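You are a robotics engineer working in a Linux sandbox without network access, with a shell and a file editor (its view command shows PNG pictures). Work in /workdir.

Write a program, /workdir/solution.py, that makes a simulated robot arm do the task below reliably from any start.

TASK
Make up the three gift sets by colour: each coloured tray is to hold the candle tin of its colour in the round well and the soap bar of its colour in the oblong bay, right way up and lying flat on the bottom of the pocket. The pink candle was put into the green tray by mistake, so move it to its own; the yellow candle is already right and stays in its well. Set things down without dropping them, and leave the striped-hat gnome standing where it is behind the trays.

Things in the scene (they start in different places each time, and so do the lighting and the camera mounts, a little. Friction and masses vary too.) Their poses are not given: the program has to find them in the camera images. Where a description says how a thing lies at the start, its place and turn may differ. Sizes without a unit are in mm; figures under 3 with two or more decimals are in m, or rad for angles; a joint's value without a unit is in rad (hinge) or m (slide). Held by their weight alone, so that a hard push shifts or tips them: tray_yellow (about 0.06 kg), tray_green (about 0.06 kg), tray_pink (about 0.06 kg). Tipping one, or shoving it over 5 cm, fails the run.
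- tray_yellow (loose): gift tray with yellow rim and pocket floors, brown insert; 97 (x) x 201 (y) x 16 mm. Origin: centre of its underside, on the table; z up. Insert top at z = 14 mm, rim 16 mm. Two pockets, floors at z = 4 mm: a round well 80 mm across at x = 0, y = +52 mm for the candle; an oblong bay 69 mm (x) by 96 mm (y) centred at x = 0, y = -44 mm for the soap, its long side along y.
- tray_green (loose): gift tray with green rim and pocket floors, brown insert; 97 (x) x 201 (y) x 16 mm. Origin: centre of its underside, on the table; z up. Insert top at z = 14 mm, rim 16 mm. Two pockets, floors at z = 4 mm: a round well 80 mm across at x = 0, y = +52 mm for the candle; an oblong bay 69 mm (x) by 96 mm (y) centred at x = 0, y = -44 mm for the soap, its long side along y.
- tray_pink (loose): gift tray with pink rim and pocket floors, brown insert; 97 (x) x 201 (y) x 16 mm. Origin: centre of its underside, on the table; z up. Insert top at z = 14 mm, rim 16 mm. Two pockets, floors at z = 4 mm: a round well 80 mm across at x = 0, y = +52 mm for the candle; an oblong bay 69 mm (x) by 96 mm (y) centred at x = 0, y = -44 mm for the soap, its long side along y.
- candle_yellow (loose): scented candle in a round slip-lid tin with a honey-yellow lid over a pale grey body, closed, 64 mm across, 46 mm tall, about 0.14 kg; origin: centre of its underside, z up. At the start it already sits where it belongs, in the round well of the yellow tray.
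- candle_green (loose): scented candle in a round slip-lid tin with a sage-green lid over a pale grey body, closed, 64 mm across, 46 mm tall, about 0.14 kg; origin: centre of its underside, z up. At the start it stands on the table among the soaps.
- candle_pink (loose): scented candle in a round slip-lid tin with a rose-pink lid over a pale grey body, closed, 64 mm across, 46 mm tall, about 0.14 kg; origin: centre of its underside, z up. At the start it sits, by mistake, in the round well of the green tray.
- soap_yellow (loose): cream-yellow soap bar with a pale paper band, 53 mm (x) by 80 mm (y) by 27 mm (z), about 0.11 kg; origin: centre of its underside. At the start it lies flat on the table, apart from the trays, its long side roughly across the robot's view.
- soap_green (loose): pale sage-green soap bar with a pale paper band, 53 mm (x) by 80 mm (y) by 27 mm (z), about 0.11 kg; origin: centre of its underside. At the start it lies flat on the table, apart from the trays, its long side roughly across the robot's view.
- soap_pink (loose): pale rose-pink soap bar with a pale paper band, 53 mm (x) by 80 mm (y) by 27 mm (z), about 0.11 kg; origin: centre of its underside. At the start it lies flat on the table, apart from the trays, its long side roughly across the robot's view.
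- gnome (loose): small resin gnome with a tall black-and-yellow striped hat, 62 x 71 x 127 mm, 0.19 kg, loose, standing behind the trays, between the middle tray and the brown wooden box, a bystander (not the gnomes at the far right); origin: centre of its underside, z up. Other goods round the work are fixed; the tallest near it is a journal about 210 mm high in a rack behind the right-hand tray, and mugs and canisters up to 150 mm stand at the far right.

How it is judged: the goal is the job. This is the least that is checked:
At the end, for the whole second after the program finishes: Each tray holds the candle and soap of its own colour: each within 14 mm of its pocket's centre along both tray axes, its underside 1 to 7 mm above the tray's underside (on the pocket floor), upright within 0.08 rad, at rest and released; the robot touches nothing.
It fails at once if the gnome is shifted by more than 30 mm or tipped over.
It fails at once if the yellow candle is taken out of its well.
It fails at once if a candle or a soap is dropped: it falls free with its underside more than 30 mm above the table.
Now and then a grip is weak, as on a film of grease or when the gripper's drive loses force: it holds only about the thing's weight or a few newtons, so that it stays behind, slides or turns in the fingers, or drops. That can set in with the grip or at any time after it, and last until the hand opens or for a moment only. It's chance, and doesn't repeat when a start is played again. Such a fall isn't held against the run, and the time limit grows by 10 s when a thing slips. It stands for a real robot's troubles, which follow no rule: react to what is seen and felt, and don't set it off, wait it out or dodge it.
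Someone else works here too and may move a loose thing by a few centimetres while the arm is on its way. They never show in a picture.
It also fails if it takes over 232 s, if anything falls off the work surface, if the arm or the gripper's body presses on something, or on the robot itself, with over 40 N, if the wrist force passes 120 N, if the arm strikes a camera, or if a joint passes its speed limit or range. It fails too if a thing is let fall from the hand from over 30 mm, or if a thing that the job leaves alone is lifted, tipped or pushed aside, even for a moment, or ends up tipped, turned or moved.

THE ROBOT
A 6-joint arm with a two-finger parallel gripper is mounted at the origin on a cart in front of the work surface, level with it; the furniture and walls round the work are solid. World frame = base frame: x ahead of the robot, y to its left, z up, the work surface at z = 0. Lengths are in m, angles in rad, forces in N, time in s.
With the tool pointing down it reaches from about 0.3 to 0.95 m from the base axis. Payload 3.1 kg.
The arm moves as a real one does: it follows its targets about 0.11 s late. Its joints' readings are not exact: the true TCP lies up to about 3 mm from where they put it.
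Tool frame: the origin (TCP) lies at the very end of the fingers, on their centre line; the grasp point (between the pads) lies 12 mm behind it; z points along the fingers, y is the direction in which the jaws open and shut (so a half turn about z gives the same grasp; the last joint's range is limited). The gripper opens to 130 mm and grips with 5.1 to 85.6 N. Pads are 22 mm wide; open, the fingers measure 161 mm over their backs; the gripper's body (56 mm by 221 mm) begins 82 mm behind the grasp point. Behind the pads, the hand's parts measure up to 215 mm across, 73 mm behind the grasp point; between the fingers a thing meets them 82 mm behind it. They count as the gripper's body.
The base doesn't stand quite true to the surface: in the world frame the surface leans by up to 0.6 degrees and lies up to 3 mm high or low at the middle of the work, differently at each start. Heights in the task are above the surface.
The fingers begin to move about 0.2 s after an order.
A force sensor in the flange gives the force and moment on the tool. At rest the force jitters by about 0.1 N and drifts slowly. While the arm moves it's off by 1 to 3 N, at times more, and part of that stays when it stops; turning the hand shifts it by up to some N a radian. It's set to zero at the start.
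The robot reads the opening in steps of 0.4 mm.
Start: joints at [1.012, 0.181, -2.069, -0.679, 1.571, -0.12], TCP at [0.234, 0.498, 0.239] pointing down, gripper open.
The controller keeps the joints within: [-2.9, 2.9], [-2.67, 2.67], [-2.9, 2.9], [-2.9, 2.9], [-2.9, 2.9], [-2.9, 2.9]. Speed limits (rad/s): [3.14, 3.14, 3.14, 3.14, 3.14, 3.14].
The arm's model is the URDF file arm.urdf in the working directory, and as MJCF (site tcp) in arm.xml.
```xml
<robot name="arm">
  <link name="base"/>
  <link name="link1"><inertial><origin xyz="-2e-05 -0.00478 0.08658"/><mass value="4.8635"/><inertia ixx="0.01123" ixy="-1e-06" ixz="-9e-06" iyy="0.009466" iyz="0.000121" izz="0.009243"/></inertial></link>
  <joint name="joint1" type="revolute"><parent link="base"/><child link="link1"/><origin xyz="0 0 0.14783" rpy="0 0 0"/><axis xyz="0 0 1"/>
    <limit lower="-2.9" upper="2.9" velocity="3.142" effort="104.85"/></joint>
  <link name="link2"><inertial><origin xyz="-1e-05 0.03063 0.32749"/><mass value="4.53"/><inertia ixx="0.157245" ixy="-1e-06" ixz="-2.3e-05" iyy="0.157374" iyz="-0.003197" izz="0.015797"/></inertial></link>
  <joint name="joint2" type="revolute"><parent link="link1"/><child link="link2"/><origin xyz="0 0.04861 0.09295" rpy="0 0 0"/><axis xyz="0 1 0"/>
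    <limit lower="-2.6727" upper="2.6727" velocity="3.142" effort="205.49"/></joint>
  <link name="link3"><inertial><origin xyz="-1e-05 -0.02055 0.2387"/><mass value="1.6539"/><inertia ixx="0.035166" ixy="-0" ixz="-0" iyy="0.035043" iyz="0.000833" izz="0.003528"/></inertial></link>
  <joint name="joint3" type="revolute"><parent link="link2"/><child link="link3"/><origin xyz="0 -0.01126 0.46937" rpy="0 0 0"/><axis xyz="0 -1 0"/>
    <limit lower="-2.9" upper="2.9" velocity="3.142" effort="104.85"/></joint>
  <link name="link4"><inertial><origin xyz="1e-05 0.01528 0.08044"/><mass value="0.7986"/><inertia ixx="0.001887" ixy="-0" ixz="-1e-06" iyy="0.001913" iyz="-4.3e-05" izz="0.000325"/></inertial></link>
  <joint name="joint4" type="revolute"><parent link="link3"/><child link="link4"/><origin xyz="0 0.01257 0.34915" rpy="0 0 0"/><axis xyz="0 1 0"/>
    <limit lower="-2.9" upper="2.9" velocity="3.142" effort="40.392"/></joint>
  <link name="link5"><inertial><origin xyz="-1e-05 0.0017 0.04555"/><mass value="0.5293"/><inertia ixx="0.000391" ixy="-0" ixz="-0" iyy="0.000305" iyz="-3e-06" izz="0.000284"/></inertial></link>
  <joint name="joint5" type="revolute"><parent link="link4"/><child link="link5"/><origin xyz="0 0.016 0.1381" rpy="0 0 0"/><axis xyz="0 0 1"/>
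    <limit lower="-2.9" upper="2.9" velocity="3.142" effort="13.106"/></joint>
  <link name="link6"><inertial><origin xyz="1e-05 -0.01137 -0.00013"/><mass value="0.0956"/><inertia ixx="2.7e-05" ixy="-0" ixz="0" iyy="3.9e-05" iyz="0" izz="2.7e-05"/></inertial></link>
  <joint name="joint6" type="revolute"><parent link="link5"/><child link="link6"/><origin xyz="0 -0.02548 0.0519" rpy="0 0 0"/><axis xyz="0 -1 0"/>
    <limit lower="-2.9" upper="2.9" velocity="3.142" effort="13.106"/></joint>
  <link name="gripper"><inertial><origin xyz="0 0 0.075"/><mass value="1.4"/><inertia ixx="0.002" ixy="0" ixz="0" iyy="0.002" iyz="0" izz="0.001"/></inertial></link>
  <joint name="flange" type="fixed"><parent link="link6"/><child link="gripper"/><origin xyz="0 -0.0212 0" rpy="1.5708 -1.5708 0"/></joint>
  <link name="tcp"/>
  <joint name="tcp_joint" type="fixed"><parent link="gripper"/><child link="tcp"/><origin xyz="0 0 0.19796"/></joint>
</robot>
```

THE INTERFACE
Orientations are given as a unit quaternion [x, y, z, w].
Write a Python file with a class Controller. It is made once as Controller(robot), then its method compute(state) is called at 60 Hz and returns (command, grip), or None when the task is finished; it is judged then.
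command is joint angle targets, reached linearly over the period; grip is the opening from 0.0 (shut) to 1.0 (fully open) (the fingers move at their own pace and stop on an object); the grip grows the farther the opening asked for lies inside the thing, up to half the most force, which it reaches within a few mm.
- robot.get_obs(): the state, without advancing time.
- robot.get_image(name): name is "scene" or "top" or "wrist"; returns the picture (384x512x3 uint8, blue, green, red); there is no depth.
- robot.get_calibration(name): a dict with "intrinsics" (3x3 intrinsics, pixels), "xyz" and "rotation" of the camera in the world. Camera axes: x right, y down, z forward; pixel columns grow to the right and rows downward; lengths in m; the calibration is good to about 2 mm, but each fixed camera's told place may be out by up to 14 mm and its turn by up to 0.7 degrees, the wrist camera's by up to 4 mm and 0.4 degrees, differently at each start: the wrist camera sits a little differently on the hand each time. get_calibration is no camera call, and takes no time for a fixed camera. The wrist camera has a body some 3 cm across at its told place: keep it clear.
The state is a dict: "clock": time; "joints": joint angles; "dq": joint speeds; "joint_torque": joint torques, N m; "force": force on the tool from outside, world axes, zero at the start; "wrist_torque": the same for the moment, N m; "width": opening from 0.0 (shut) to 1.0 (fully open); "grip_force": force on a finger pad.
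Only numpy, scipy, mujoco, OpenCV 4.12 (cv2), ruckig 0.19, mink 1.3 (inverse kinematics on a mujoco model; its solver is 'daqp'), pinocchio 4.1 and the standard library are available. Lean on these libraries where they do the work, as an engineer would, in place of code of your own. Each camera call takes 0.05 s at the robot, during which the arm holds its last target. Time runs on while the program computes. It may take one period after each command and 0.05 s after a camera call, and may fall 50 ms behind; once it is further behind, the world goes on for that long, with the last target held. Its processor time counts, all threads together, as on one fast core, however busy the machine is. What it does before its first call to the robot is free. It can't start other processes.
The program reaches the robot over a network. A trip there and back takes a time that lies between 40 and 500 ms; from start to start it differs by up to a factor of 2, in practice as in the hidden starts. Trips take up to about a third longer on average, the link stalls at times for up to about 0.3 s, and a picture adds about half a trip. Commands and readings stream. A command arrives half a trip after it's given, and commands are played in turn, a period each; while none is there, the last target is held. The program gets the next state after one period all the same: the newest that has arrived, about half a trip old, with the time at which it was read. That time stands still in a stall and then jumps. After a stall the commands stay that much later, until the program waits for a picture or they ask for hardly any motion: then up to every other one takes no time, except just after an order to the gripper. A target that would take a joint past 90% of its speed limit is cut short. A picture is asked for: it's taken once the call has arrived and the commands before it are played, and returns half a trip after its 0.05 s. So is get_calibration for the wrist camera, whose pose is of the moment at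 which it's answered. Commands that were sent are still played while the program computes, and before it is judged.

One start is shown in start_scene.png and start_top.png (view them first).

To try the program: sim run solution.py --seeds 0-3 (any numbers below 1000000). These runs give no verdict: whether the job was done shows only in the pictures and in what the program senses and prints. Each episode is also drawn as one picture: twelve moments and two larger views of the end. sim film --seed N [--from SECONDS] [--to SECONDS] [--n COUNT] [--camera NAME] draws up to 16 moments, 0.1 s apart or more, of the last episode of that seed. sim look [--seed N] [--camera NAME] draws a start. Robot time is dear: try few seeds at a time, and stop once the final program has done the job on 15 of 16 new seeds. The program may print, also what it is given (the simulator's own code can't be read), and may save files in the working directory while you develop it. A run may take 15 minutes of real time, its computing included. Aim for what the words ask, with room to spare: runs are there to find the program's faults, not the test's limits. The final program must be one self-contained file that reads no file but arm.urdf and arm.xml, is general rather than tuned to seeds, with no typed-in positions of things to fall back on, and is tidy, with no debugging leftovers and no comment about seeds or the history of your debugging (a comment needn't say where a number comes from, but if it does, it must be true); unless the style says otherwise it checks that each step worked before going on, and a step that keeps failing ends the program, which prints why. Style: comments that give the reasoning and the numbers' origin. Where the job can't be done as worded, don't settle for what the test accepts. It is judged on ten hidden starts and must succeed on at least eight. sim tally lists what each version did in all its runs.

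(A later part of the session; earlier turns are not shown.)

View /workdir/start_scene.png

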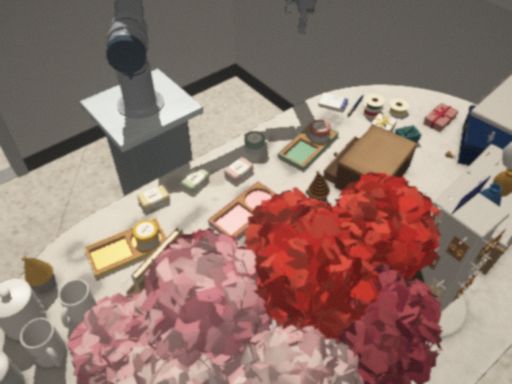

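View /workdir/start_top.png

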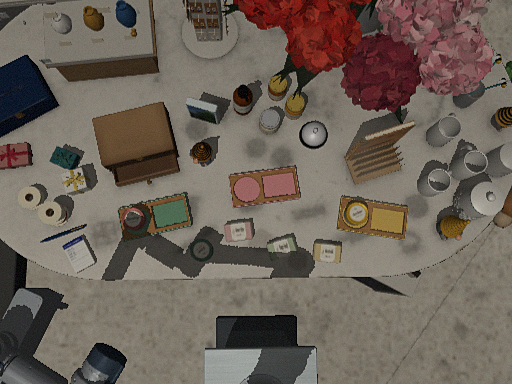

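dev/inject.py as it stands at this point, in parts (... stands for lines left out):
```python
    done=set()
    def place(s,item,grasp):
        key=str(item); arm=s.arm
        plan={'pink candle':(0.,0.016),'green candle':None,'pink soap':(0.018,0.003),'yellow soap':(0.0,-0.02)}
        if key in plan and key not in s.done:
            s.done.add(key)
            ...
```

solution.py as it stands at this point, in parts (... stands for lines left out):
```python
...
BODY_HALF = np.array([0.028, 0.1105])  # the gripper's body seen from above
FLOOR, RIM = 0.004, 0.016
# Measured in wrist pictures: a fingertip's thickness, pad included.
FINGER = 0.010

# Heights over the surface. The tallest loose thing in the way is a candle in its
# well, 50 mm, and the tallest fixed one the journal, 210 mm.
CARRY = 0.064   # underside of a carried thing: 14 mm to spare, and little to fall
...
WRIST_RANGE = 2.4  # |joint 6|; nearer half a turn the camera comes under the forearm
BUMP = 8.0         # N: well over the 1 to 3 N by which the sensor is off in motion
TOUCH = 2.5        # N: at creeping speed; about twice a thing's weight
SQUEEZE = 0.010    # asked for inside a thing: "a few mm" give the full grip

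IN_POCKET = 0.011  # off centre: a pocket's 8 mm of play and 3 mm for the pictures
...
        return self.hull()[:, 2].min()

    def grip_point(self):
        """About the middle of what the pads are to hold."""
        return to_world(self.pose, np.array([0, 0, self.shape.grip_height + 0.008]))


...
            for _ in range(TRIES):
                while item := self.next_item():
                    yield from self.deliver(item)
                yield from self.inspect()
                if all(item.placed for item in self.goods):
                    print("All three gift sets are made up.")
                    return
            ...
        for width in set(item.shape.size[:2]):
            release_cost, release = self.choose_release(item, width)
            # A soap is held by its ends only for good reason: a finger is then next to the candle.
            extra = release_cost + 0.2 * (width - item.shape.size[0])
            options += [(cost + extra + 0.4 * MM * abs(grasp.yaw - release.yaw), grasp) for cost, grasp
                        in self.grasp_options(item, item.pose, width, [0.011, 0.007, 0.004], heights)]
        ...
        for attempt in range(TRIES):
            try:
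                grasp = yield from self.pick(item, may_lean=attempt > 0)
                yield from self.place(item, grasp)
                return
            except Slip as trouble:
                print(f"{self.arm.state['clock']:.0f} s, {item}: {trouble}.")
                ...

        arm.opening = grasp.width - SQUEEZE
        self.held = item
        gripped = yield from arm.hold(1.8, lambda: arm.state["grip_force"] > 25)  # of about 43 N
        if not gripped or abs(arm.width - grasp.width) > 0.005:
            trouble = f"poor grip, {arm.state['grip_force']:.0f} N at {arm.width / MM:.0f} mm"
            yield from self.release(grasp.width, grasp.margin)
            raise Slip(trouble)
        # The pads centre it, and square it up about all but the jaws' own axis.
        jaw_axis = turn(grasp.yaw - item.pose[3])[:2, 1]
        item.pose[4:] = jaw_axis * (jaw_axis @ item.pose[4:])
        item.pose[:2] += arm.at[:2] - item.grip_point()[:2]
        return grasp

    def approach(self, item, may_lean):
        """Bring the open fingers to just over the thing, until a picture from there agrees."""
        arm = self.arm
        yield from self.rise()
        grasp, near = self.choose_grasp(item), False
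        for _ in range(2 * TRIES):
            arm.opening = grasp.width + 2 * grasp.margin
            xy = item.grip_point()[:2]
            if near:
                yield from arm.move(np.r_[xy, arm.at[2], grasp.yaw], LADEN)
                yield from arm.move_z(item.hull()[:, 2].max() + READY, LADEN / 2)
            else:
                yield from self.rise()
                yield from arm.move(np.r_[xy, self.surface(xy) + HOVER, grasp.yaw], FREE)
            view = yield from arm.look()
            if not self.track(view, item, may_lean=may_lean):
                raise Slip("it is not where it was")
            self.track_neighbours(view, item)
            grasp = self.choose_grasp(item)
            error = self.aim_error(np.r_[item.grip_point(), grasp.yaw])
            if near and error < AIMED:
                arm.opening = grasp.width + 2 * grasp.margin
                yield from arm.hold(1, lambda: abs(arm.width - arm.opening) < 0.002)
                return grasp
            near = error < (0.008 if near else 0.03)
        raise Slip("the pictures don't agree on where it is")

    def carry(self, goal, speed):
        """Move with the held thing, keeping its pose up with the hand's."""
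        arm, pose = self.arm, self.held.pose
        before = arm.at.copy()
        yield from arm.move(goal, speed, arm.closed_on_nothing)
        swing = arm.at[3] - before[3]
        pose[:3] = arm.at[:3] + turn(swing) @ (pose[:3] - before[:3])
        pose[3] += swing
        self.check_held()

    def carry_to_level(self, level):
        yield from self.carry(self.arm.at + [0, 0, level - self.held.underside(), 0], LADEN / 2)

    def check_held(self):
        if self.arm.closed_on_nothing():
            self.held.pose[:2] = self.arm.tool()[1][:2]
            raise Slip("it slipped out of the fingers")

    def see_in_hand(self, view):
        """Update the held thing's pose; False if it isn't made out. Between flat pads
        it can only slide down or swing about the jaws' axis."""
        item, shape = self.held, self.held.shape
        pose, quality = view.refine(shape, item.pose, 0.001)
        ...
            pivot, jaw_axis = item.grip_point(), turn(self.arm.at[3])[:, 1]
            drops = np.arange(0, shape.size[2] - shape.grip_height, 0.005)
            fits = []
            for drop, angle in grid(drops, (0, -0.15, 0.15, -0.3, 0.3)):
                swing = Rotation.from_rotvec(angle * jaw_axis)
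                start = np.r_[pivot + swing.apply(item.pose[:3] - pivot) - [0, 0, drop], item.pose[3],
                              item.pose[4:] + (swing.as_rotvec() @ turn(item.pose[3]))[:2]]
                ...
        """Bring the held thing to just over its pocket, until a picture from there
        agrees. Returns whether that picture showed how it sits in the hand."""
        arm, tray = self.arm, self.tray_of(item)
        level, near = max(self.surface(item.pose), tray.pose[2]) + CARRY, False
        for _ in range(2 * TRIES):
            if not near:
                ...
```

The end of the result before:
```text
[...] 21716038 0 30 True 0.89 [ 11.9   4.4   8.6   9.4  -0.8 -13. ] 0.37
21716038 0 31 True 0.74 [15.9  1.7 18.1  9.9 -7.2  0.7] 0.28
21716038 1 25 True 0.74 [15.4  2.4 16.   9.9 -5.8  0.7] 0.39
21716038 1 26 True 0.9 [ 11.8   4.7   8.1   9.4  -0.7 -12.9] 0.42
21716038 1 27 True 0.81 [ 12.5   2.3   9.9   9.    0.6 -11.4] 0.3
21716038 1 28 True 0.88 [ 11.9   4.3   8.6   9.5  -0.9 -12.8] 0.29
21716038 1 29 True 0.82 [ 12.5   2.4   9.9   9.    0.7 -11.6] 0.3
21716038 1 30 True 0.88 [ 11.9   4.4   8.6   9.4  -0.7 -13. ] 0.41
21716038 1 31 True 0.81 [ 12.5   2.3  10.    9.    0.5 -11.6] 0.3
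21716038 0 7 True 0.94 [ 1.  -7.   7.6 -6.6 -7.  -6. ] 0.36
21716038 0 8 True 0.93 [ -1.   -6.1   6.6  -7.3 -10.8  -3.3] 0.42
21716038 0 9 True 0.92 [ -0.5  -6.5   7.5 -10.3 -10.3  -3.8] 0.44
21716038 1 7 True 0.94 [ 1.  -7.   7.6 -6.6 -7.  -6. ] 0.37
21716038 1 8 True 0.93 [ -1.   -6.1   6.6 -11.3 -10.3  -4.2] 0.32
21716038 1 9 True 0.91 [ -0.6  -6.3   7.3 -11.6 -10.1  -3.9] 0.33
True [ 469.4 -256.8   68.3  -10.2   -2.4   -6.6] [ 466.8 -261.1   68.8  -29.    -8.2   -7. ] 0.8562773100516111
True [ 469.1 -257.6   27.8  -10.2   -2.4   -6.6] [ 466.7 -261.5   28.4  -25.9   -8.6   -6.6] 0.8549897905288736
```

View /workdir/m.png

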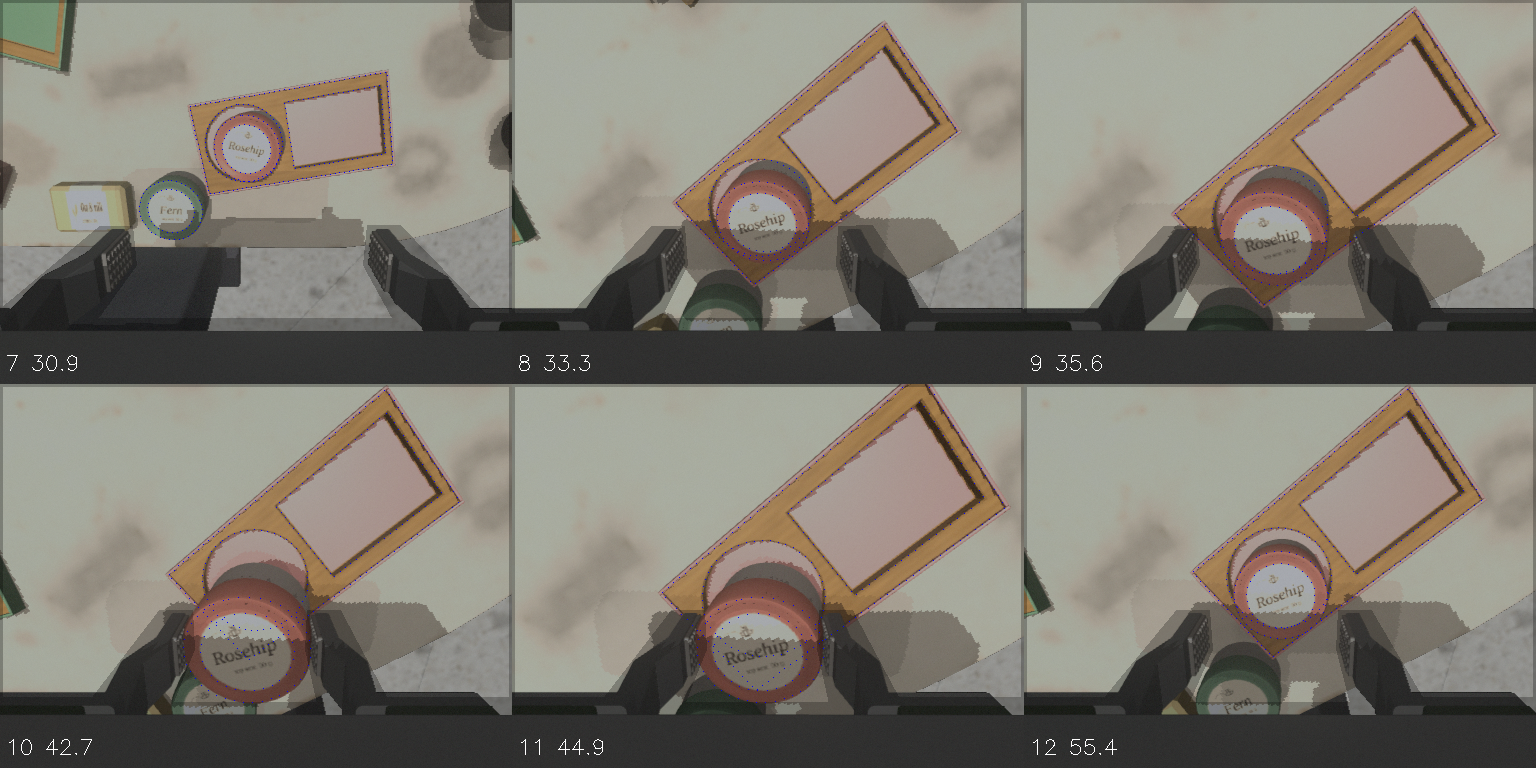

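```bash
cd /workdir; python - <<'E'
s=open('solution.py').read()
def rep(a,b):
    global s
    assert s.count(a)==1,a
    s=s.replace(a,b)
def between(a,b,new):
    global s
    i=s.index(a); j=s.index(b,i); s=s[:i]+new+s[j:]
between("        # The pads centre it, and square","    def approach(",'''        return grasp

    def lift(self, item, grasp):
        """Raise it for carrying. If the grip is felt to have gone weak, put it straight
        back, where a fall would do least harm, and take hold anew."""
        arm = self.arm
        yield from self.carry_to_level(self.carry_level(item))
        if arm.state["grip_force"] > FIRM:
            return
        trouble = f"the grip went weak, {arm.state['grip_force']:.0f} N"
        yield from arm.settle()
        self.check_held()
        # It may have slid down by as much as the pads overlapped it.
        slack = item.shape.size[2] - item.shape.grip_height
        yield from self.carry(np.r_[arm.at[:2], grasp.z + slack, arm.at[3]], LADEN / 4)
        yield from arm.lower(grasp.z, CAREFUL, TOUCH, arm.closed_on_nothing)
        yield from self.release(grasp.width, grasp.margin)
        raise Slip(trouble)

''')
rep('''lambda: arm.state["grip_force"] > 25)  # of about 43 N''','''lambda: arm.state["grip_force"] > FIRM)''')
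rep('''SQUEEZE = 0.010 ''','''FIRM = 25.0        # N on a pad: a sound grip gives 43 N, half the gripper's most
SQUEEZE = 0.010 ''')
rep('''                yield from self.place(item, grasp)
''','''                yield from self.lift(item, grasp)
                yield from self.place(item, grasp)
''')
rep('''    def carry_to_level(self''','''    def carry_level(self, item):
        return max(self.surface(item.pose), self.tray_of(item).pose[2]) + CARRY

    def carry_to_level(self''')
rep("level, near = max(self.surface(item.pose), tray.pose[2]) + CARRY, False","level, near = self.carry_level(item), False")
rep('''        """Update the held thing's pose; False if it isn't made out. Between flat pads
        it can only slide down or swing about the jaws' axis."""''','''        """Update the held thing's pose; False if it isn't made out. It may have slid down,
        swung about the jaws' axis or, if picked up leaning, been squared up by the pads."""''')
rep('''            fits = []
            for drop, angle in grid(drops''','''            upright = np.r_[pivot - [0, 0, shape.grip_height + PAD_MIDDLE], item.pose[3], 0, 0]
            fits = [view.refine(shape, upright, 0.003, 0.05)]
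            for drop, angle in grid(drops''')
rep('''        """About the middle of what the pads are to hold."""
        return to_world(self.pose, np.array([0, 0, self.shape.grip_height + 0.008]))''','''        return to_world(self.pose, np.array([0, 0, self.shape.grip_height + PAD_MIDDLE]))''')
rep('''FINGER = 0.010
''','''FINGER = 0.010
PAD_MIDDLE = 0.008  # from the tips to about the middle of what the pads touch
''')
rep('''                yield from self.inspect()
''','''                if self.arm.state["clock"] < TIME_LIMIT - 20:  # it takes about 10 s
                    yield from self.inspect()
''')
rep("TRIES = 4\n","TRIES = 4\nTIME_LIMIT = 232\n")
open('solution.py','w').write(s)
E
sed -i "s/'pink candle':(0.,0.016),'green candle':None,/'green candle':(0.014,0.),/" dev/inject.py
(cat solution.py dev/wrap.py dev/inject.py; echo VERB=0) > dev/rec.py
(cat solution.py dev/wrap.py; echo VERB=0) | sed 's/release_cost + 0.2 \* (width/release_cost - 0.9 * (width/' > dev/rec2.py
sim run dev/rec.py --seeds 9; sim run dev/rec2.py --seeds 10
```

```text
seed 9: ran (198.17 s, 12.36 s of it while the program computed)
  peaks (forces smoothed over 0.04 s; joint_speed as a share of its limit): {'wrist_N': 18.99, 'joint_speed': 0.44}; upsets: ['soap_yellow was moved 22 mm at 21.1 s']
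  printed:
    [0.3] tray [(array([544. , 337.7,   0. ]), array([ -1.8, -54.1])), (array([627.2,  11.7,  -0. ]), array([-18.5, -22.1])), (array([ 490.2, -300.6,   -0. ]), array([11.7, -6. ]))]
    [0.3] candle [(array([534.6, 388.9,   0. ]), array([  17. , -165.1])), (array([ 421.2, -177.8,    0. ]), array([-26.3, -26.3])), (array([645.9,  65.4,   0. ]), array([ 68.9, -17.1]))]
    [8.4] cam [  86.2   10.9 -177.4] [-1.8 -1.7  1.3]
    [8.4] soap [(array([427.5, 182.2,  -2.1]), array([ -1.3, -19.6])), (array([440.7,  41.6,  -2.4]), array([14.8, -9.5])), (array([421.3, -81.3,  -2.4]), array([ 10.2, -28.7]))]
    [8.4] lean [-0.4  1.4 -2.3] by [[693.4 177. ]]
    [18.7] picked pink candle yaw -0 w 62.6 m 11 h 24.0 crowd 0.0
    [30.1] lower v0.0035 reached=False above goal 1.8
    [41.4] picked green candle yaw -30 w 62.6 m 11 h 24.0 crowd 0.0
    [50.2] INJECT drop green candle
    52 s, green candle: it slipped out of the fingers.
    [53.6]   track green candle True q=0.92 seen=1.00 [ 1.4 -1.9  6.4  5.8 -7.8 -7. ] dz=2.9
    [63.1] picked green candle yaw 15 w 63.3 m 11 h 24.0 crowd 0.0
    [73.1] lower v0.0035 reached=True above goal 0.0
    [75.6]   track green candle True q=0.91 seen=1.00 [-0.7  1.9 -3.6  0.   9.1  7.1] dz=-0.6
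    [84.1] picked pink soap yaw 62 w 52.3 m 11 h 14.0 crowd 0.0
    [93.2] INJECT drop pink soap
    95 s, pink soap: it slipped out of the fingers.
    [97.6]   track pink soap True q=0.73 seen=1.00 [-1.1 -4.5 15.   0.7 -6.9  0.6] dz=11.9
    [100.6]   track pink soap True q=0.88 seen=1.00 [  1.    4.6  -7.3  -0.7   6.1 -13.9] dz=4.6
    [107.0] picked pink soap yaw -80 w 54.2 m 11 h 14.0 crowd 0.0
    [116.7] lower v0.0035 reached=False above goal 2.5
    [119.3]   track pink soap True q=0.85 seen=1.00 [-1.  -1.5 -6.2 -0.1  0.6 13.2] dz=-0.0
    [121.7]   track yellow soap True q=0.83 seen=0.98 [-21.1 -10.6   0.5   0.1  -0.    0. ] dz=-0.9
    [128.1] picked yellow soap yaw -89 w 52.3 m 11 h 14.0 crowd 0.0
    [137.9] INJECT drop yellow soap
    140 s, yellow soap: it slipped out of the fingers.
    [142.6]   track yellow soap True q=0.93 seen=1.00 [ 1.9 -1.6  8.7  0.5 -9.6 -0.2] dz=5.1
    [146.0]   track yellow soap True q=0.92 seen=1.00 [-0.6 -1.3 -1.2  0.1  0.3 -1. ] dz=3.9
    [148.4]   track yellow soap True q=0.93 seen=1.00 [-0.   0.3  1.3 -0.1  0.   1.7] dz=6.5
    [152.6] picked yellow soap yaw 105 w 52.3 m 11 h 14.0 crowd 0.0
    [162.5] lower v0.0035 reached=False above goal 1.7
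    [165.1]   track yellow soap True q=0.93 seen=1.00 [ 0.8  2.9 -6.  -0.2  9.3 -0.4] dz=-0.9
    [173.3] picked green soap yaw 65 w 52.3 m 11 h 14.0 crowd 0.0
    [184.6] lower v0.0035 reached=False above goal 2.8
    All three gift sets are made up.
    [195.1] final pink candle [ 1.8 -0.7] 5.4 
    [195.1] final yellow candle [ 1.7 -1.1] 3.4 
    [195.1] final green candle [-1.8  2.2] 6.1 
    [195.1] final pink soap [-2.  -1.4] 4.0 -0.1
    [195.1] final yellow soap [0.5 3.2] 3.4 -0.3
    [195.1] final green soap [-0.1  3.7] 4.8 0.0
    dev/data/run_21765492.pkl
seed 9 drawn, picture: /workdir/pics/film_12_9.png
1 run
seed 10: ran (130.22 s, 7.78 s of it while the program computed)
  peaks (forces smoothed over 0.04 s; joint_speed as a share of its limit): {'wrist_N': 19.56, 'joint_speed': 0.35}
  printed:
    [0.2] tray [(array([ 479.5, -358.4,   -0. ]), array([-20.5, -26.7])), (array([580.4,  43. ,   0. ]), array([ 16.1, -66.5])), (array([501.7, 342.5,   0. ]), array([42.7, -6.9]))]
    [0.2] candle [(array([569.9,  94.9,   0. ]), array([  31.1, -118.9])), (array([ 402.5, -197. ,    0. ]), array([-20.1, -24.5])), (array([ 485. , -305.3,    0. ]), array([ 65.4, -15.9]))]
    [8.2] cam [  86.2   10.9 -177.4] [ 0.8  2.7 -1.2]
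    [8.2] soap [(array([446.4,  58.6,  -1. ]), array([ 11.4, -34.2])), (array([433.5, -81.7,  -1. ]), array([  0.2, -23.3])), (array([391.2, 171.5,  -1. ]), array([ 20.5, -13.4]))]
    [8.2] lean [ 4.4  3.6 -3.1] by [[717.2 166.7]]
    [17.9] picked pink candle yaw -0 w 62.2 m 11 h 24.0 crowd 0.0
    [30.6] lower v0.0035 reached=False above goal 4.3
    [42.6] picked green candle yaw -30 w 62.6 m 11 h 24.0 crowd 0.0
    [52.6] lower v0.0035 reached=False above goal 3.8
    [64.0] picked pink soap yaw 12 w 79.4 m 11 h 14.0 crowd 0.0
    [74.5] lower v0.0035 reached=False above goal 2.8
    [85.5] picked yellow soap yaw 6 w 79.4 m 11 h 14.0 crowd 0.0
    [96.2] lower v0.0035 reached=False above goal 2.9
    [106.7] picked green soap yaw -13 w 79.4 m 11 h 14.0 crowd 0.0
    [118.1] lower v0.0035 reached=False above goal 3.0
    [120.6]   track green soap True q=0.75 seen=1.00 [ 0.4  0.8 -1.3 -0.1 -0.5  1.3] dz=-0.5
    All three gift sets are made up.
    [127.7] final pink candle [1.  0.2] 5.2 
    [127.7] final yellow candle [-2.9  2. ] 9.1 
    [127.7] final green candle [ 1.6 -1.3] 5.7 
    [127.7] final pink soap [0.3 0.4] 4.8 0.2
    [127.7] final yellow soap [ 1.4 -0. ] 1.9 -0.1
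    [127.7] final green soap [0.3 0.3] 5.7 -0.1
    dev/data/run_21787570.pkl
seed 10 drawn, picture: /workdir/pics/film_13_10.png
1 run
```

View /workdir/pics/film_12_9.png

```bash
cd /workdir; cat solution.py
```

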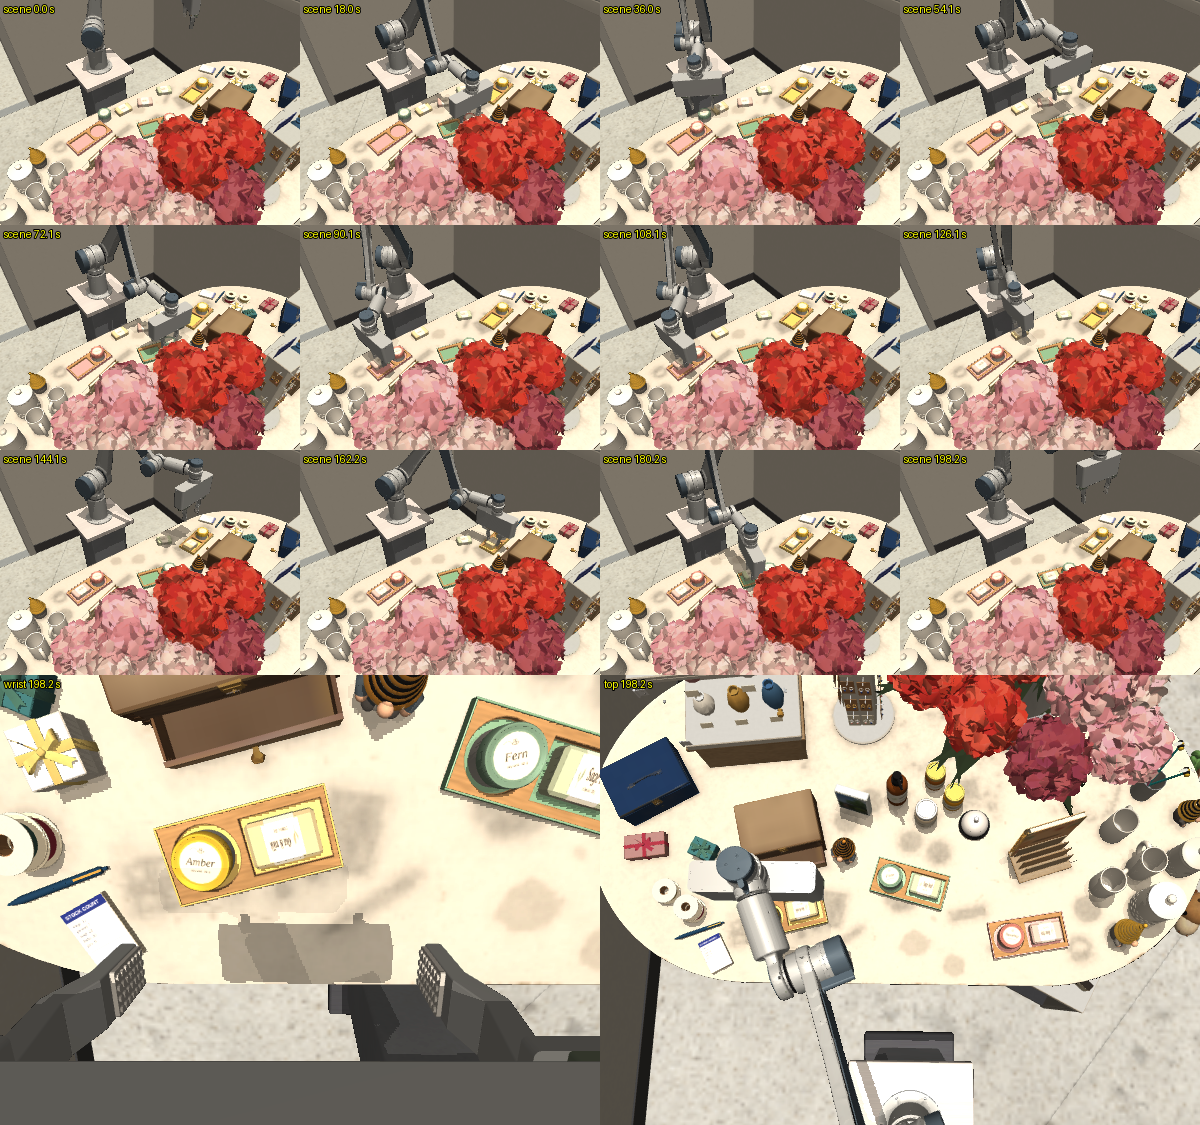

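```text
"""Make up three gift sets: each tray gets the candle and the soap of its colour.

The top camera finds the trays, the candles and the gnome. It is too coarse (3 mm a
pixel) for pale soaps on a pale table and for pockets with 8 mm of play, so the wrist
camera does the rest, by fitting the things' known edges to its pictures. Every grasp
and set-down is aimed from pictures taken right over the spot, the last one a few mm
short of contact. That takes out the arm's own error and catches things that have been
moved meanwhile or have slipped in the fingers.

Lengths are in m, except that edge models are typed in mm. A thing's pose is
(x, y, z, yaw, roll, pitch); the hand always points down, at (x, y, z, yaw).
"""
import copy
import itertools
from dataclasses import dataclass

import cv2
import mink
import mujoco
import numpy as np
import ruckig
from scipy.optimize import linear_sum_assignment
from scipy.spatial.transform import Rotation

cv2.setNumThreads(1)  # all threads' time is charged, so more of them gain nothing

MM = 0.001
PERIOD = 1 / 60
# Typical (log red/green, log blue/green). Only the differences between them count.
COLOURS = {"pink": (0.3, 0.0), "yellow": (0.1, -0.4), "green": (-0.15, -0.15)}

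# The hand and the trays, from the task's description.
FULL_OPENING = 0.130
BODY_HALF = np.array([0.028, 0.1105])  # the gripper's body seen from above
FLOOR, RIM = 0.004, 0.016
# Measured in wrist pictures: a fingertip's thickness, pad included.
FINGER = 0.010
PAD_MIDDLE = 0.008  # from the tips to about the middle of what the pads touch

# Heights over the surface. The tallest loose thing in the way is a candle in its
# well, 50 mm, and the tallest fixed one the journal, 210 mm.
CARRY = 0.064   # underside of a carried thing: 14 mm to spare, and little to fall
HOVER = 0.095   # empty fingertips in transit; the hand's body clears 150 mm mugs
SURVEY = 0.300  # fingertips; the camera then takes in about 0.7 m of table
READY = 0.007   # the gap left for the last picture, over a thing's top or a tray's rim

# Speeds in m/s. A touch is felt up to 0.8 s after the order that caused it (the
# round trip and the arm's lag), and the arm was measured to press 7 N per mm. So a
# surprise at CAREFUL stays under 85 N, and an expected touch at CREEP under 20 N.
FREE, LADEN, CAREFUL, CREEP = 0.35, 0.20, 0.015, 0.0035
TURN_RATE = 1.3    # rad/s; with the base's 0.9 rad/s, joint 6 stays under its limit
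WRIST_RANGE = 2.4  # |joint 6|; nearer half a turn the camera comes under the forearm
BUMP = 8.0         # N: well over the 1 to 3 N by which the sensor is off in motion
TOUCH = 2.5        # N: at creeping speed; about twice a thing's weight
FIRM = 25.0        # N on a pad: a sound grip gives 43 N, half the gripper's most
SQUEEZE = 0.010    # asked for inside a thing: "a few mm" give the full grip

IN_POCKET = 0.011  # off centre: a pocket's 8 mm of play and 3 mm for the pictures
AIMED = 0.003  # an aim that a new picture changes by less than this is confirmed
TRIES = 4
TIME_LIMIT = 232

# A fit's quality is the share of the model's visible edges that are found.
SURE_FIT = 0.85  # usual for a true fit from close by
FREEDOM = 0.06   # taken off a fit that may tilt, as it finds more edges by chance


class Slip(Exception):
    """One try at moving a thing went wrong; another may work."""


class GiveUp(Exception):
    """The job can't be finished."""


# ---------------------------------------------------------------- geometry

def turn(yaw):
    c, s = np.cos(yaw), np.sin(yaw)
    return np.array([[c, -s, 0], [s, c, 0], [0, 0, 1]])


def pointing_down(yaw):
    """Tool axes: x, the camera's side of the hand, lies at this yaw."""
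    return turn(yaw) * [1, -1, -1]


def wrap(angle, period):
    return (angle + period / 2) % period - period / 2


def to_world(pose, points):
    return points @ (turn(pose[3]) @ cv2.Rodrigues(np.array([pose[4], pose[5], 0.0]))[0]).T + pose[:3]


def to_plan(pose, points):
    """x and y of world points along the axes of a thing or of the hand."""
    return (np.asarray(points)[..., :2] - pose[:2]) @ turn(pose[3])[:2, :2]


def box_distance(points, half):
    beyond = np.abs(points) - half
    return np.linalg.norm(np.maximum(beyond, 0), axis=-1) + np.minimum(beyond.max(-1), 0)


def grid(*axes):
    return np.array(list(itertools.product(*axes)), float)


# An edge model is an array of rows (point, tangent). These three take mm.

def line(start, end, step=2.5):
    start, span = np.array(start), np.subtract(end, start)
    length = np.linalg.norm(span)
    n = round(length / step)
    points = start + np.outer((np.arange(n) + 0.5) / n, span)
    return np.hstack([points * MM, np.tile(span / length, (n, 1))])


def oblong(wide, long, z, y=0, corner=0):
    a, b, c = wide / 2, long / 2, corner
    return np.vstack([line((a, y - b + c, z), (a, y + b - c, z)),
                      line((a - c, y + b, z), (c - a, y + b, z)),
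                      line((-a, y + b - c, z), (-a, y - b + c, z)),
                      line((c - a, y - b, z), (a - c, y - b, z))])


def circle(across, z, y=0):
    angle = np.linspace(0, 2 * np.pi, round(np.pi * across / 2.5), endpoint=False)
    c, s, zero = np.cos(angle), np.sin(angle), np.zeros_like(angle)
    points = np.c_[across / 2 * c, y + across / 2 * s, zero + z]
    return np.c_[points * MM, -s, c, zero]


@dataclass(eq=False)
class Shape:
    name: str
    size: np.ndarray
    yaws: np.ndarray    # turns to try in a search, as far as its symmetry tells them apart
    pitch: float        # cell size of a search
    outline: np.ndarray  # the edges that a search goes by
    paint: np.ndarray   # points that show its colour
    detail: np.ndarray  # further edges for the fine fit
    feet: np.ndarray    # lower edges of walls, which face to the left of the tangent
    good_fit: float     # least share of its edges that must be found
    pocket: tuple = None      # where it belongs, in the tray's frame
    grip_height: float = None  # fingertips over its underside

    def edges(self, eye):
        normals = np.cross([0, 0, 1], self.feet[:, 3:])
        facing = np.sum(normals * (eye - self.feet[:, :3]), axis=1) > 0
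        return np.vstack([self.outline, self.detail, self.feet[facing]])

    def hull(self, margin):
        wide, long, high = self.size / MM + 2 * margin / MM
        rings = [circle(wide, z) if self is CANDLE else oblong(wide, long, z)
                 for z in (0, high - margin / MM)]
        return np.vstack(rings)[:, :3]


# Overall sizes and pockets are the task's. Measured in wrist pictures: the tray's
# 2.2 mm rim, the soap's outline, 4 mm chamfer and 42 mm label, and the lid's edge
# and 46 mm label.
NO_EDGES = np.empty((0, 6))
TRAY = Shape(
    "tray", np.array([97, 201, 16]) * MM, np.radians(np.arange(0, 360, 4)), 0.004,
    outline=np.vstack([oblong(92.7, 196.6, 16), oblong(69, 96, 14, -44), circle(80, 14, 52)]),
    paint=oblong(40, 60, 4, -44)[:, :3],
    detail=oblong(97, 201, 16),
    feet=np.vstack([oblong(69, 96, 4, -44), circle(80, 4, 52)]),
    good_fit=0.6)
SOAP = Shape(
    "soap", np.array([53, 80, 27]) * MM, np.radians(np.arange(0, 180, 6)), 0.002,
    outline=np.vstack([oblong(52.4, 80.4, 23, corner=4), oblong(44.8, 42, 27)]),
    paint=np.vstack([grid(range(-22, 23, 2), (-y, y), [z])
                     for y, z in ((26, 27), (30, 27), (34, 27), (37.5, 25.5), (39, 24))]) * MM,
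    detail=np.array([edge for edge in oblong(44.4, 72.4, 27) if abs(edge[1]) > 0.022]),
    feet=oblong(52.4, 80.4, 4, corner=4) * [1, 1, 1, -1, -1, -1],
    good_fit=0.66, pocket=(0, -0.044, FLOOR),
    # The fingers don't fit into the 8 mm round a soap: this stops them 4 mm over the insert.
    grip_height=0.014)
CANDLE = Shape(
    "candle", np.array([64, 64, 46]) * MM, np.zeros(1), 0.002,
    outline=np.vstack([circle(62.5, 45.5), circle(46, 46)]),
    paint=circle(55, 46)[:, :3],
    detail=NO_EDGES, feet=NO_EDGES, good_fit=0.7, pocket=(0, 0.052, FLOOR),
    # Nearly the whole pad (24 mm: twice the grasp point's depth) is on the tin.
    grip_height=0.024)


@dataclass(eq=False)
class Thing:
    shape: Shape
    colour: str
    pose: np.ndarray
    placed: bool = False  # known to rest on the floor of its own pocket

    def __str__(self):
        return f"{self.colour} {self.shape.name}"

    def distance(self, points):
        """Distance of points from its footprint; negative inside."""
        local = to_plan(self.pose, points)
        if self.shape is CANDLE:
            return np.linalg.norm(local, axis=-1) - CANDLE.size[0] / 2
        return box_distance(local, self.shape.size[:2] / 2)

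    def hull(self, margin=0.0):
        return to_world(self.pose, self.shape.hull(margin))

    def underside(self):
        """Height of its lowest point, which is off centre if it leans."""
        return self.hull()[:, 2].min()

    def grip_point(self):
        return to_world(self.pose, np.array([0, 0, self.shape.grip_height + PAD_MIDDLE]))


# ---------------------------------------------------------------- vision

def sample(image, uv):
    uv = np.asarray(uv, np.float32)
    values = cv2.remap(image, uv.reshape(-1, uv.shape[-2], 2), None, cv2.INTER_LINEAR,
                       borderMode=cv2.BORDER_REPLICATE)
    return values.reshape(uv.shape[:-1] + image.shape[2:])


def best_of(fits):
    return max(fits, key=lambda fit: fit[1])


def distinct(shape, fits):
    """The fits, the best first, less those that would overlap a better one."""
    kept = []
    for fit in sorted(fits, key=lambda fit: -fit[1]):
        if all(np.linalg.norm(fit[0][:2] - other[0][:2]) > 0.8 * shape.size[0] for other in kept):
            kept.append(fit)
    return kept


class View:
    """A picture with its camera. It goes by ratios of brightness, in which an edge
    is as strong in shadow as in light."""

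    def __init__(self, image, intrinsics, rotation, eye):
        self.image, self.intrinsics, self.rotation, self.eye = image, intrinsics, rotation, eye
        # The blur and the offset keep sensor noise in dark parts from passing for edges.
        self.smooth = cv2.GaussianBlur(image.astype(np.float32), (0, 0), 0.6) + 20
        self.log = np.log(self.smooth)
        self.clear = np.zeros(image.shape[:2], np.float32)  # 1 where nothing is in the way
        self.clear[3:-3, 3:-3] = 1

    def project(self, points):
        rays = (points - self.eye) @ self.rotation @ self.intrinsics.T
        return rays[..., :2] / np.maximum(rays[..., 2:], 0.01)

    def without(self, hulls):
        """The same view, blind to what these convex sets of points cover."""
        view = copy.copy(self)
        view.clear = self.clear.copy()
        for points in hulls:
            cv2.fillConvexPoly(view.clear, cv2.convexHull(self.project(points).astype(np.int32)), 0)
        return view

    def share_seen(self, shape, pose):
        return sample(self.clear, self.project(to_world(pose, shape.outline[:, :3]))).mean()

    def plan(self, image, z, low, high, pitch):
        """The image laid out on the plane at height z; columns are x, rows y."""
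        rays = np.c_[[pitch, 0, 0], [0, pitch, 0], np.r_[low, z] - self.eye]
        return cv2.warpPerspective(image, self.intrinsics @ self.rotation.T @ rays,
                                   tuple(np.ceil((high - low) / pitch).astype(int)),
                                   flags=cv2.INTER_LINEAR | cv2.WARP_INVERSE_MAP,
                                   borderMode=cv2.BORDER_REPLICATE)

    def search(self, shape, centre, reach, count, yaws):
        """Rough poses within reach of centre, the likeliest first.

        It compares edge directions only (as doubled angles, so without sign), because
        a thing may be lighter or darker than its background, and by any amount."""
        pitch, top = shape.pitch, centre[2] + shape.size[2]
        half = int(np.linalg.norm(shape.outline[:, :2], axis=1).max() / pitch) + 3
        low, high = centre[:2] - reach - half * pitch, centre[:2] + reach + half * pitch
        plan = self.plan(self.log, top, low, high, pitch)
        gx, gy = (cv2.Sobel(plan, cv2.CV_32F, *d, scale=1 / 8) for d in ((1, 0), (0, 1)))
        # A slope of 3% a cell counts half; anything much steeper counts as one.
        weight = self.plan(self.clear, top, low, high, pitch) / ((gx * gx + gy * gy).sum(2) + 0.03 ** 2)
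        fields = [cv2.GaussianBlur(f.sum(2) * weight, (0, 0), 0.6)
                  for f in (gx * gx - gy * gy, 2 * gx * gy)]
        scores = []
        for yaw in yaws:
            cells = np.round((shape.outline[:, :3] @ turn(yaw).T) / pitch).astype(int) + half
            normals = np.arctan2(shape.outline[:, 4], shape.outline[:, 3]) + yaw + np.pi / 2
            score = 0
            for field, wave in zip(fields, (np.cos, np.sin)):
                template = np.zeros((2 * half + 1, 2 * half + 1), np.float32)
                np.add.at(template, (cells[:, 1], cells[:, 0]), wave(2 * normals))
                score = score + cv2.matchTemplate(field, template, cv2.TM_CCORR)
            scores.append(score)
        best, best_yaw = np.max(scores, axis=0), np.argmax(scores, axis=0)
        poses = []
        for _ in range(count):
            u, v = cv2.minMaxLoc(best)[3]
            xy = low + (np.array([u, v]) + half) * pitch
            poses.append(np.r_[xy, centre[2], yaws[best_yaw[v, u]], 0, 0])
            cv2.circle(best, (u, v), int(0.3 * shape.size[0] / pitch), -1e6, -1)
        return poses

    def fit(self, edges, start, z_doubt, tilt_doubt=0.0):
        """Pull an edge model onto the picture; return its pose and the share of it found.

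        Each model point is drawn to the edges along its normal, within a window that
        narrows from 2.5 to 0.8 pixels, so that shadows and print lose their pull."""
        pose = np.array(start, float)
        doubt = np.array([0.05, 0.05, z_doubt, 0.3, tilt_doubt, tilt_doubt])
        prior = np.diag(1 / np.maximum(doubt, 1e-5) ** 2)
        steps = np.arange(-7, 7.1, 0.5)

        def pixels(at, along=0.0):
            return self.project(to_world(at, edges[:, :3] + along * edges[:, 3:]))

        for windows in ((2.5, 2, 1.5, 1.5), (1.2, 1, 0.8, 0.8, 0.8)):
            uv = pixels(pose)
            normal = (pixels(pose, MM) - uv) @ [[0, 1], [-1, 0]]
            normal /= np.linalg.norm(normal, axis=1, keepdims=True) + 1e-12
            jacobian = np.array([np.sum((pixels(pose + d) - uv) * normal, axis=1)
                                 for d in 1e-5 * np.eye(6)]).T / 1e-5
            seen = sample(self.clear, uv) > 0.99
            profile = sample(self.smooth, uv[:, None] + steps[:, None] * normal[:, None])
            profile /= profile.mean(1, keepdims=True)  # a log would move edges to their dark side
            slope = np.linalg.norm(profile[:, 2:] - profile[:, :-2], axis=2)
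            a, b, c = slope[:, :-2], slope[:, 1:-1], slope[:, 2:]
            # Peaks of the slope, placed by a parabola; 4% a pixel counts as half an edge.
            place = steps[2:-2] + 0.25 * np.clip((a - c) / np.minimum(a - 2 * b + c, -1e-6), -2, 2)
< truncated lines 335-793 >
...  arm.opening = FULL_OPENING
        # Looking from the robot's side keeps the camera away from the journal.
        yield from arm.move(np.r_[item.pose[:2] - [0.03, 0], 0.2, 0], FREE)
        view = yield from arm.look()
        item.pose[2] = self.surface(item.pose)
        self.track_neighbours(view, item)
        if self.track(view, item, 0.16, may_lean=True):
            return
        for photo in (yield from self.survey_photos()):
            view = arm.wrist_view(*photo)
            item.pose[:2] = view.eye[:2] - [0.1, 0]
            if self.track(view, item, 0.25, may_lean=True):
                return
        raise GiveUp(f"the {item} can't be found right way up; it may have tipped over")

    def inspect(self):
        """See again that every thing is in its pocket."""
        views = [self.arm.wrist_view(*photo) for photo in (yield from self.survey_photos())]
        self.track_all(views, self.trays + self.goods)
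        for item in self.goods:
            item.placed = self.off_centre(item) < IN_POCKET

    # ------------------------------------------------------------ choosing how to hold

    def hand_yaws(self, xy, base, step):
        """The yaws base + k * step that joint 6 can take at xy. With the hand pointing
        down, joint 6 is joint 1 less the yaw; the arm's links lie 66 mm to its left."""
        joint1 = np.arctan2(xy[1], xy[0]) - np.arcsin(0.066 / np.linalg.norm(xy[:2]))
        yaws = joint1 + wrap(base + np.arange(0, 2 * np.pi - 1e-6, step) - joint1, 2 * np.pi)
        return [(yaw, abs(yaw - joint1)) for yaw in yaws if abs(yaw - joint1) < WRIST_RANGE]

    def crowding(self, item, xy, grasp):
        """How much room the hand lacks with this grasp at xy, in m; 0 if it has enough."""
        hand = np.r_[xy[:2], grasp.z, grasp.yaw]
        reach = grasp.width / 2 + grasp.margin + np.array([0, FINGER])
        fingers = grid((-0.011, 0, 0.011), np.r_[reach, -reach], [0]) @ turn(grasp.yaw).T + hand[:3]
        lack = 0.0
        for other in self.trays + self.goods:
            if other is not item and other.pose[2] + other.shape.size[2] > grasp.z - 0.001:
                # Above the pads a finger is 5.5 mm thicker, which only a candle is tall enough to meet.
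                wanted = 0.010 if other.shape is CANDLE else 0.005
                lack += max(0, wanted - other.distance(fingers).min())
        # The hand's body is 85 mm or more over the fingertips, level with the top 25 mm
        # of the gnome's hat. 30 mm covers that tip and the doubt about its place.
        for bystander in self.bystanders:
            lack += max(0, 0.03 - box_distance(to_plan(hand, bystander), BODY_HALF))
        return lack

    def grasp_options(self, item, pose, width, margins, heights):
        """(cost, grasp) for every way to have the pads on a thing lying at pose."""
        if item.shape is CANDLE:
            yaws = self.hand_yaws(pose, 0, np.pi / 12)
        else:
            yaws = self.hand_yaws(pose, pose[3] + (np.pi / 2 if width == SOAP.size[0] else 0), np.pi)
        for (yaw, twist), margin, z in itertools.product(yaws, margins, heights):
            grasp = Grasp(yaw, width, margin, z)
            # Room matters most. After that: a deep grip, a wide opening, a straight
            # wrist (which also keeps the camera short of the journal), little turning.
            yield (self.crowding(item, pose, grasp) + (z - heights[0]) + 0.2 * (margins[0] - margin)
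                   + 0.5 * MM * (twist + 0.8 * abs(yaw - self.arm.at[3]))), grasp

    def choose_release(self, item, width):
        pocket = np.r_[self.pocket(item), self.tray_of(item).pose[3]]
        options = self.grasp_options(item, pocket, width, [0.004], [pocket[2] + item.shape.grip_height])
        # With the camera on the side of the tray's middle, more of the tray shows past the thing.
        inward = pocket[3] - np.sign(item.shape.pocket[1]) * np.pi / 2
        return min(((cost + 1.5 * MM * max(0, -np.cos(grasp.yaw - inward)), grasp)
                    for cost, grasp in options), key=lambda option: option[0])

    def choose_grasp(self, item):
        z = item.pose[2] + item.shape.grip_height
        heights = [z, max(z, self.surface(item.pose) + RIM + 0.003)]  # the second clears a tray
        options = []
        for width in set(item.shape.size[:2]):
            release_cost, release = self.choose_release(item, width)
            # A soap is held by its ends only for good reason: a finger is then next to the candle.
            extra = release_cost + 0.2 * (width - item.shape.size[0])
            options += [(cost + extra + 0.4 * MM * abs(grasp.yaw - release.yaw), grasp) for cost, grasp
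                        in self.grasp_options(item, item.pose, width, [0.011, 0.007, 0.004], heights)]
        return min(options, key=lambda option: option[0])[1]

    # ------------------------------------------------------------ moving one thing

    def deliver(self, item):
        for attempt in range(TRIES):
            try:
                grasp = yield from self.pick(item, may_lean=attempt > 0)
                yield from self.lift(item, grasp)
                yield from self.place(item, grasp)
                return
            except Slip as trouble:
                print(f"{self.arm.state['clock']:.0f} s, {item}: {trouble}.")
                self.held = None
                # Even if it has fallen into its pocket it is set down anew: leaning on
                # the edge, it would look much the same from above.
                yield from self.relocate(item)
        raise GiveUp(f"{TRIES} tries at moving the {item} failed")

    def rise(self):
        arm = self.arm
        yield from arm.move_z(max(arm.at[2], self.surface(arm.at) + HOVER), LADEN)

    def aim_error(self, goal):
        """How far the hand is from goal; a turn counts by what it does at a soap's end."""
        miss = goal - self.arm.at
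        return np.linalg.norm(miss[:2]) + 0.04 * abs(miss[3])

    def pick(self, item, may_lean):
        arm = self.arm
        grasp = yield from self.approach(item, may_lean)
        yield from arm.move(np.r_[item.grip_point()[:2], arm.at[2], grasp.yaw], CAREFUL)
        if not (yield from arm.lower(grasp.z, CAREFUL, BUMP)):
            raise Slip("the fingers came down on something")

        arm.opening = grasp.width - SQUEEZE
        self.held = item
        gripped = yield from arm.hold(1.8, lambda: arm.state["grip_force"] > FIRM)
        if not gripped or abs(arm.width - grasp.width) > 0.005:
            trouble = f"poor grip, {arm.state['grip_force']:.0f} N at {arm.width / MM:.0f} mm"
            yield from self.release(grasp.width, grasp.margin)
            raise Slip(trouble)
        return grasp

    def lift(self, item, grasp):
        """Raise it for carrying. If the grip is felt to have gone weak, put it straight
        back, where a fall would do least harm, and take hold anew."""
        arm = self.arm
        yield from self.carry_to_level(self.carry_level(item))
        if arm.state["grip_force"] > FIRM:
            return
        trouble = f"the grip went weak, {arm.state['grip_force']:.0f} N"
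        yield from arm.settle()
        self.check_held()
        # It may have slid down by as much as the pads overlapped it.
        slack = item.shape.size[2] - item.shape.grip_height
        yield from self.carry(np.r_[arm.at[:2], grasp.z + slack, arm.at[3]], LADEN / 4)
        yield from arm.lower(grasp.z, CAREFUL, TOUCH, arm.closed_on_nothing)
        yield from self.release(grasp.width, grasp.margin)
        raise Slip(trouble)

    def approach(self, item, may_lean):
        """Bring the open fingers to just over the thing, until a picture from there agrees."""
        arm = self.arm
        yield from self.rise()
        grasp, near = self.choose_grasp(item), False
        for _ in range(2 * TRIES):
            arm.opening = grasp.width + 2 * grasp.margin
            xy = item.grip_point()[:2]
            if near:
                yield from arm.move(np.r_[xy, arm.at[2], grasp.yaw], LADEN)
                yield from arm.move_z(item.hull()[:, 2].max() + READY, LADEN / 2)
            else:
                yield from self.rise()
                yield from arm.move(np.r_[xy, self.surface(xy) + HOVER, grasp.yaw], FREE)
            view = yield from arm.look()
            if not self.track(view, item, may_lean=may_lean):
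                raise Slip("it is not where it was")
            self.track_neighbours(view, item)
            grasp = self.choose_grasp(item)
            error = self.aim_error(np.r_[item.grip_point(), grasp.yaw])
            if near and error < AIMED:
                arm.opening = grasp.width + 2 * grasp.margin
                yield from arm.hold(1, lambda: abs(arm.width - arm.opening) < 0.002)
                return grasp
            near = error < (0.008 if near else 0.03)
        raise Slip("the pictures don't agree on where it is")

    def carry(self, goal, speed):
        """Move with the held thing, keeping its pose up with the hand's."""
        arm, pose = self.arm, self.held.pose
        before = arm.at.copy()
        yield from arm.move(goal, speed, arm.closed_on_nothing)
        swing = arm.at[3] - before[3]
        pose[:3] = arm.at[:3] + turn(swing) @ (pose[:3] - before[:3])
        pose[3] += swing
        self.check_held()

    def carry_level(self, item):
        return max(self.surface(item.pose), self.tray_of(item).pose[2]) + CARRY

    def carry_to_level(self, level):
        yield from self.carry(self.arm.at + [0, 0, level - self.held.underside(), 0], LADEN / 2)

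    def check_held(self):
        if self.arm.closed_on_nothing():
            self.held.pose[:2] = self.arm.tool()[1][:2]
            raise Slip("it slipped out of the fingers")

    def see_in_hand(self, view):
        """Update the held thing's pose; False if it isn't made out. It may have slid down,
        swung about the jaws' axis or, if picked up leaning, been squared up by the pads."""
        item, shape = self.held, self.held.shape
        pose, quality = view.refine(shape, item.pose, 0.001)
        if quality < SURE_FIT:
            pivot, jaw_axis = item.grip_point(), turn(self.arm.at[3])[:, 1]
            drops = np.arange(0, shape.size[2] - shape.grip_height, 0.005)
            upright = np.r_[pivot - [0, 0, shape.grip_height + PAD_MIDDLE], item.pose[3], 0, 0]
            fits = [view.refine(shape, upright, 0.003, 0.05)]
            for drop, angle in grid(drops, (0, -0.15, 0.15, -0.3, 0.3)):
                swing = Rotation.from_rotvec(angle * jaw_axis)
                start = np.r_[pivot + swing.apply(item.pose[:3] - pivot) - [0, 0, drop], item.pose[3],
                              item.pose[4:] + (swing.as_rotvec() @ turn(item.pose[3]))[:2]]
                fits.append(view.refine(shape, start, 0.003, 0.05))
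            slipped, slipped_quality = view.polish(shape, best_of(fits))
            pose, quality = best_of([(pose, quality), (slipped, slipped_quality - FREEDOM)])
        if quality > shape.good_fit:
            item.pose = pose
        return quality > shape.good_fit

    def over_pocket(self, width):
        """The hand's pose, at its present height, that centres the held thing on its pocket."""
        item, hand = self.held, self.arm.at
        yaw = self.choose_release(item, width)[1].yaw
        if item.shape is SOAP:
            yaw += wrap(self.tray_of(item).pose[3] - item.pose[3] - yaw + hand[3], np.pi)
        offset = turn(yaw - hand[3]) @ (item.pose[:3] - hand[:3])
        return np.r_[(self.pocket(item) - offset)[:2], hand[2], yaw]

    def place(self, item, grasp):
        arm, tray = self.arm, self.tray_of(item)
        for tries_left in reversed(range(2)):
            height_known = yield from self.line_up(item, grasp)
            # The pictures give the floor to about 1.5 mm: creep from 2.5 mm above it to
            # 3 mm below, or all the way if they don't show how the thing sits in the hand.
            landing = arm.at[2] + self.pocket(item)[2] - item.underside()
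            before = arm.at[2]
            if not height_known or (yield from arm.lower(landing + 0.0025, CAREFUL, BUMP, arm.closed_on_nothing)):
                yield from arm.lower(landing - 0.003, CREEP, TOUCH, arm.closed_on_nothing)
            item.pose[2] += arm.at[2] - before
            self.check_held()
            # Stopped over half the pocket's depth early, it has met the edge.
            on_floor = arm.at[2] < landing + 0.005
            if on_floor or not tries_left:
                break
        yield from self.release(grasp.width, 0.004)

        yield from self.rise()
        view = yield from arm.look()
        self.track(view, tray)
        item.placed = self.track(view, item) and self.off_centre(item) < (IN_POCKET if on_floor else AIMED)
        if not item.placed:
            raise Slip("it is not seen lying in its pocket")

    def line_up(self, item, grasp):
        """Bring the held thing to just over its pocket, until a picture from there
        agrees. Returns whether that picture showed how it sits in the hand."""
        arm, tray = self.arm, self.tray_of(item)
        level, near = self.carry_level(item), False
        for _ in range(2 * TRIES):
            if not near:
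                yield from self.carry_to_level(level)
            yield from self.carry(self.over_pocket(grasp.width), LADEN)
            if near:
                yield from self.carry_to_level(tray.pose[2] + RIM + READY)
            view = yield from arm.look()
            self.check_held()
            seen = self.see_in_hand(view)
            self.track_neighbours(view, tray)
            if not self.track(view, tray):
                yield from self.find_tray_from_aside(tray, level)
                near = False
                continue
            error = self.aim_error(self.over_pocket(grasp.width))
            if near and error < AIMED:
                yield from self.carry(self.over_pocket(grasp.width), CAREFUL)
                return seen
            near = error < (0.008 if near else 0.03)
        raise GiveUp(f"the pictures don't agree on where the {tray} is; still holding the {item}")

    def find_tray_from_aside(self, tray, level):
        """The held thing may hide a tray that has been moved: look from 8 cm before it."""
        yield from self.carry_to_level(level)
        yield from self.carry(np.r_[tray.pose[:2] - [0.08, 0], self.arm.at[2], 0], LADEN)
        view = yield from self.arm.look()
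        self.check_held()
        if not self.track(view, tray, 0.1):
            raise GiveUp(f"the {tray} can't be found; still holding the {self.held}")

    def release(self, width, margin):
        arm = self.arm
        arm.opening = width + 2 * margin
        if not (yield from arm.hold(2, lambda: arm.width > arm.opening - 0.002)):
            print("The fingers have not opened all the way.")
        self.held = None
```

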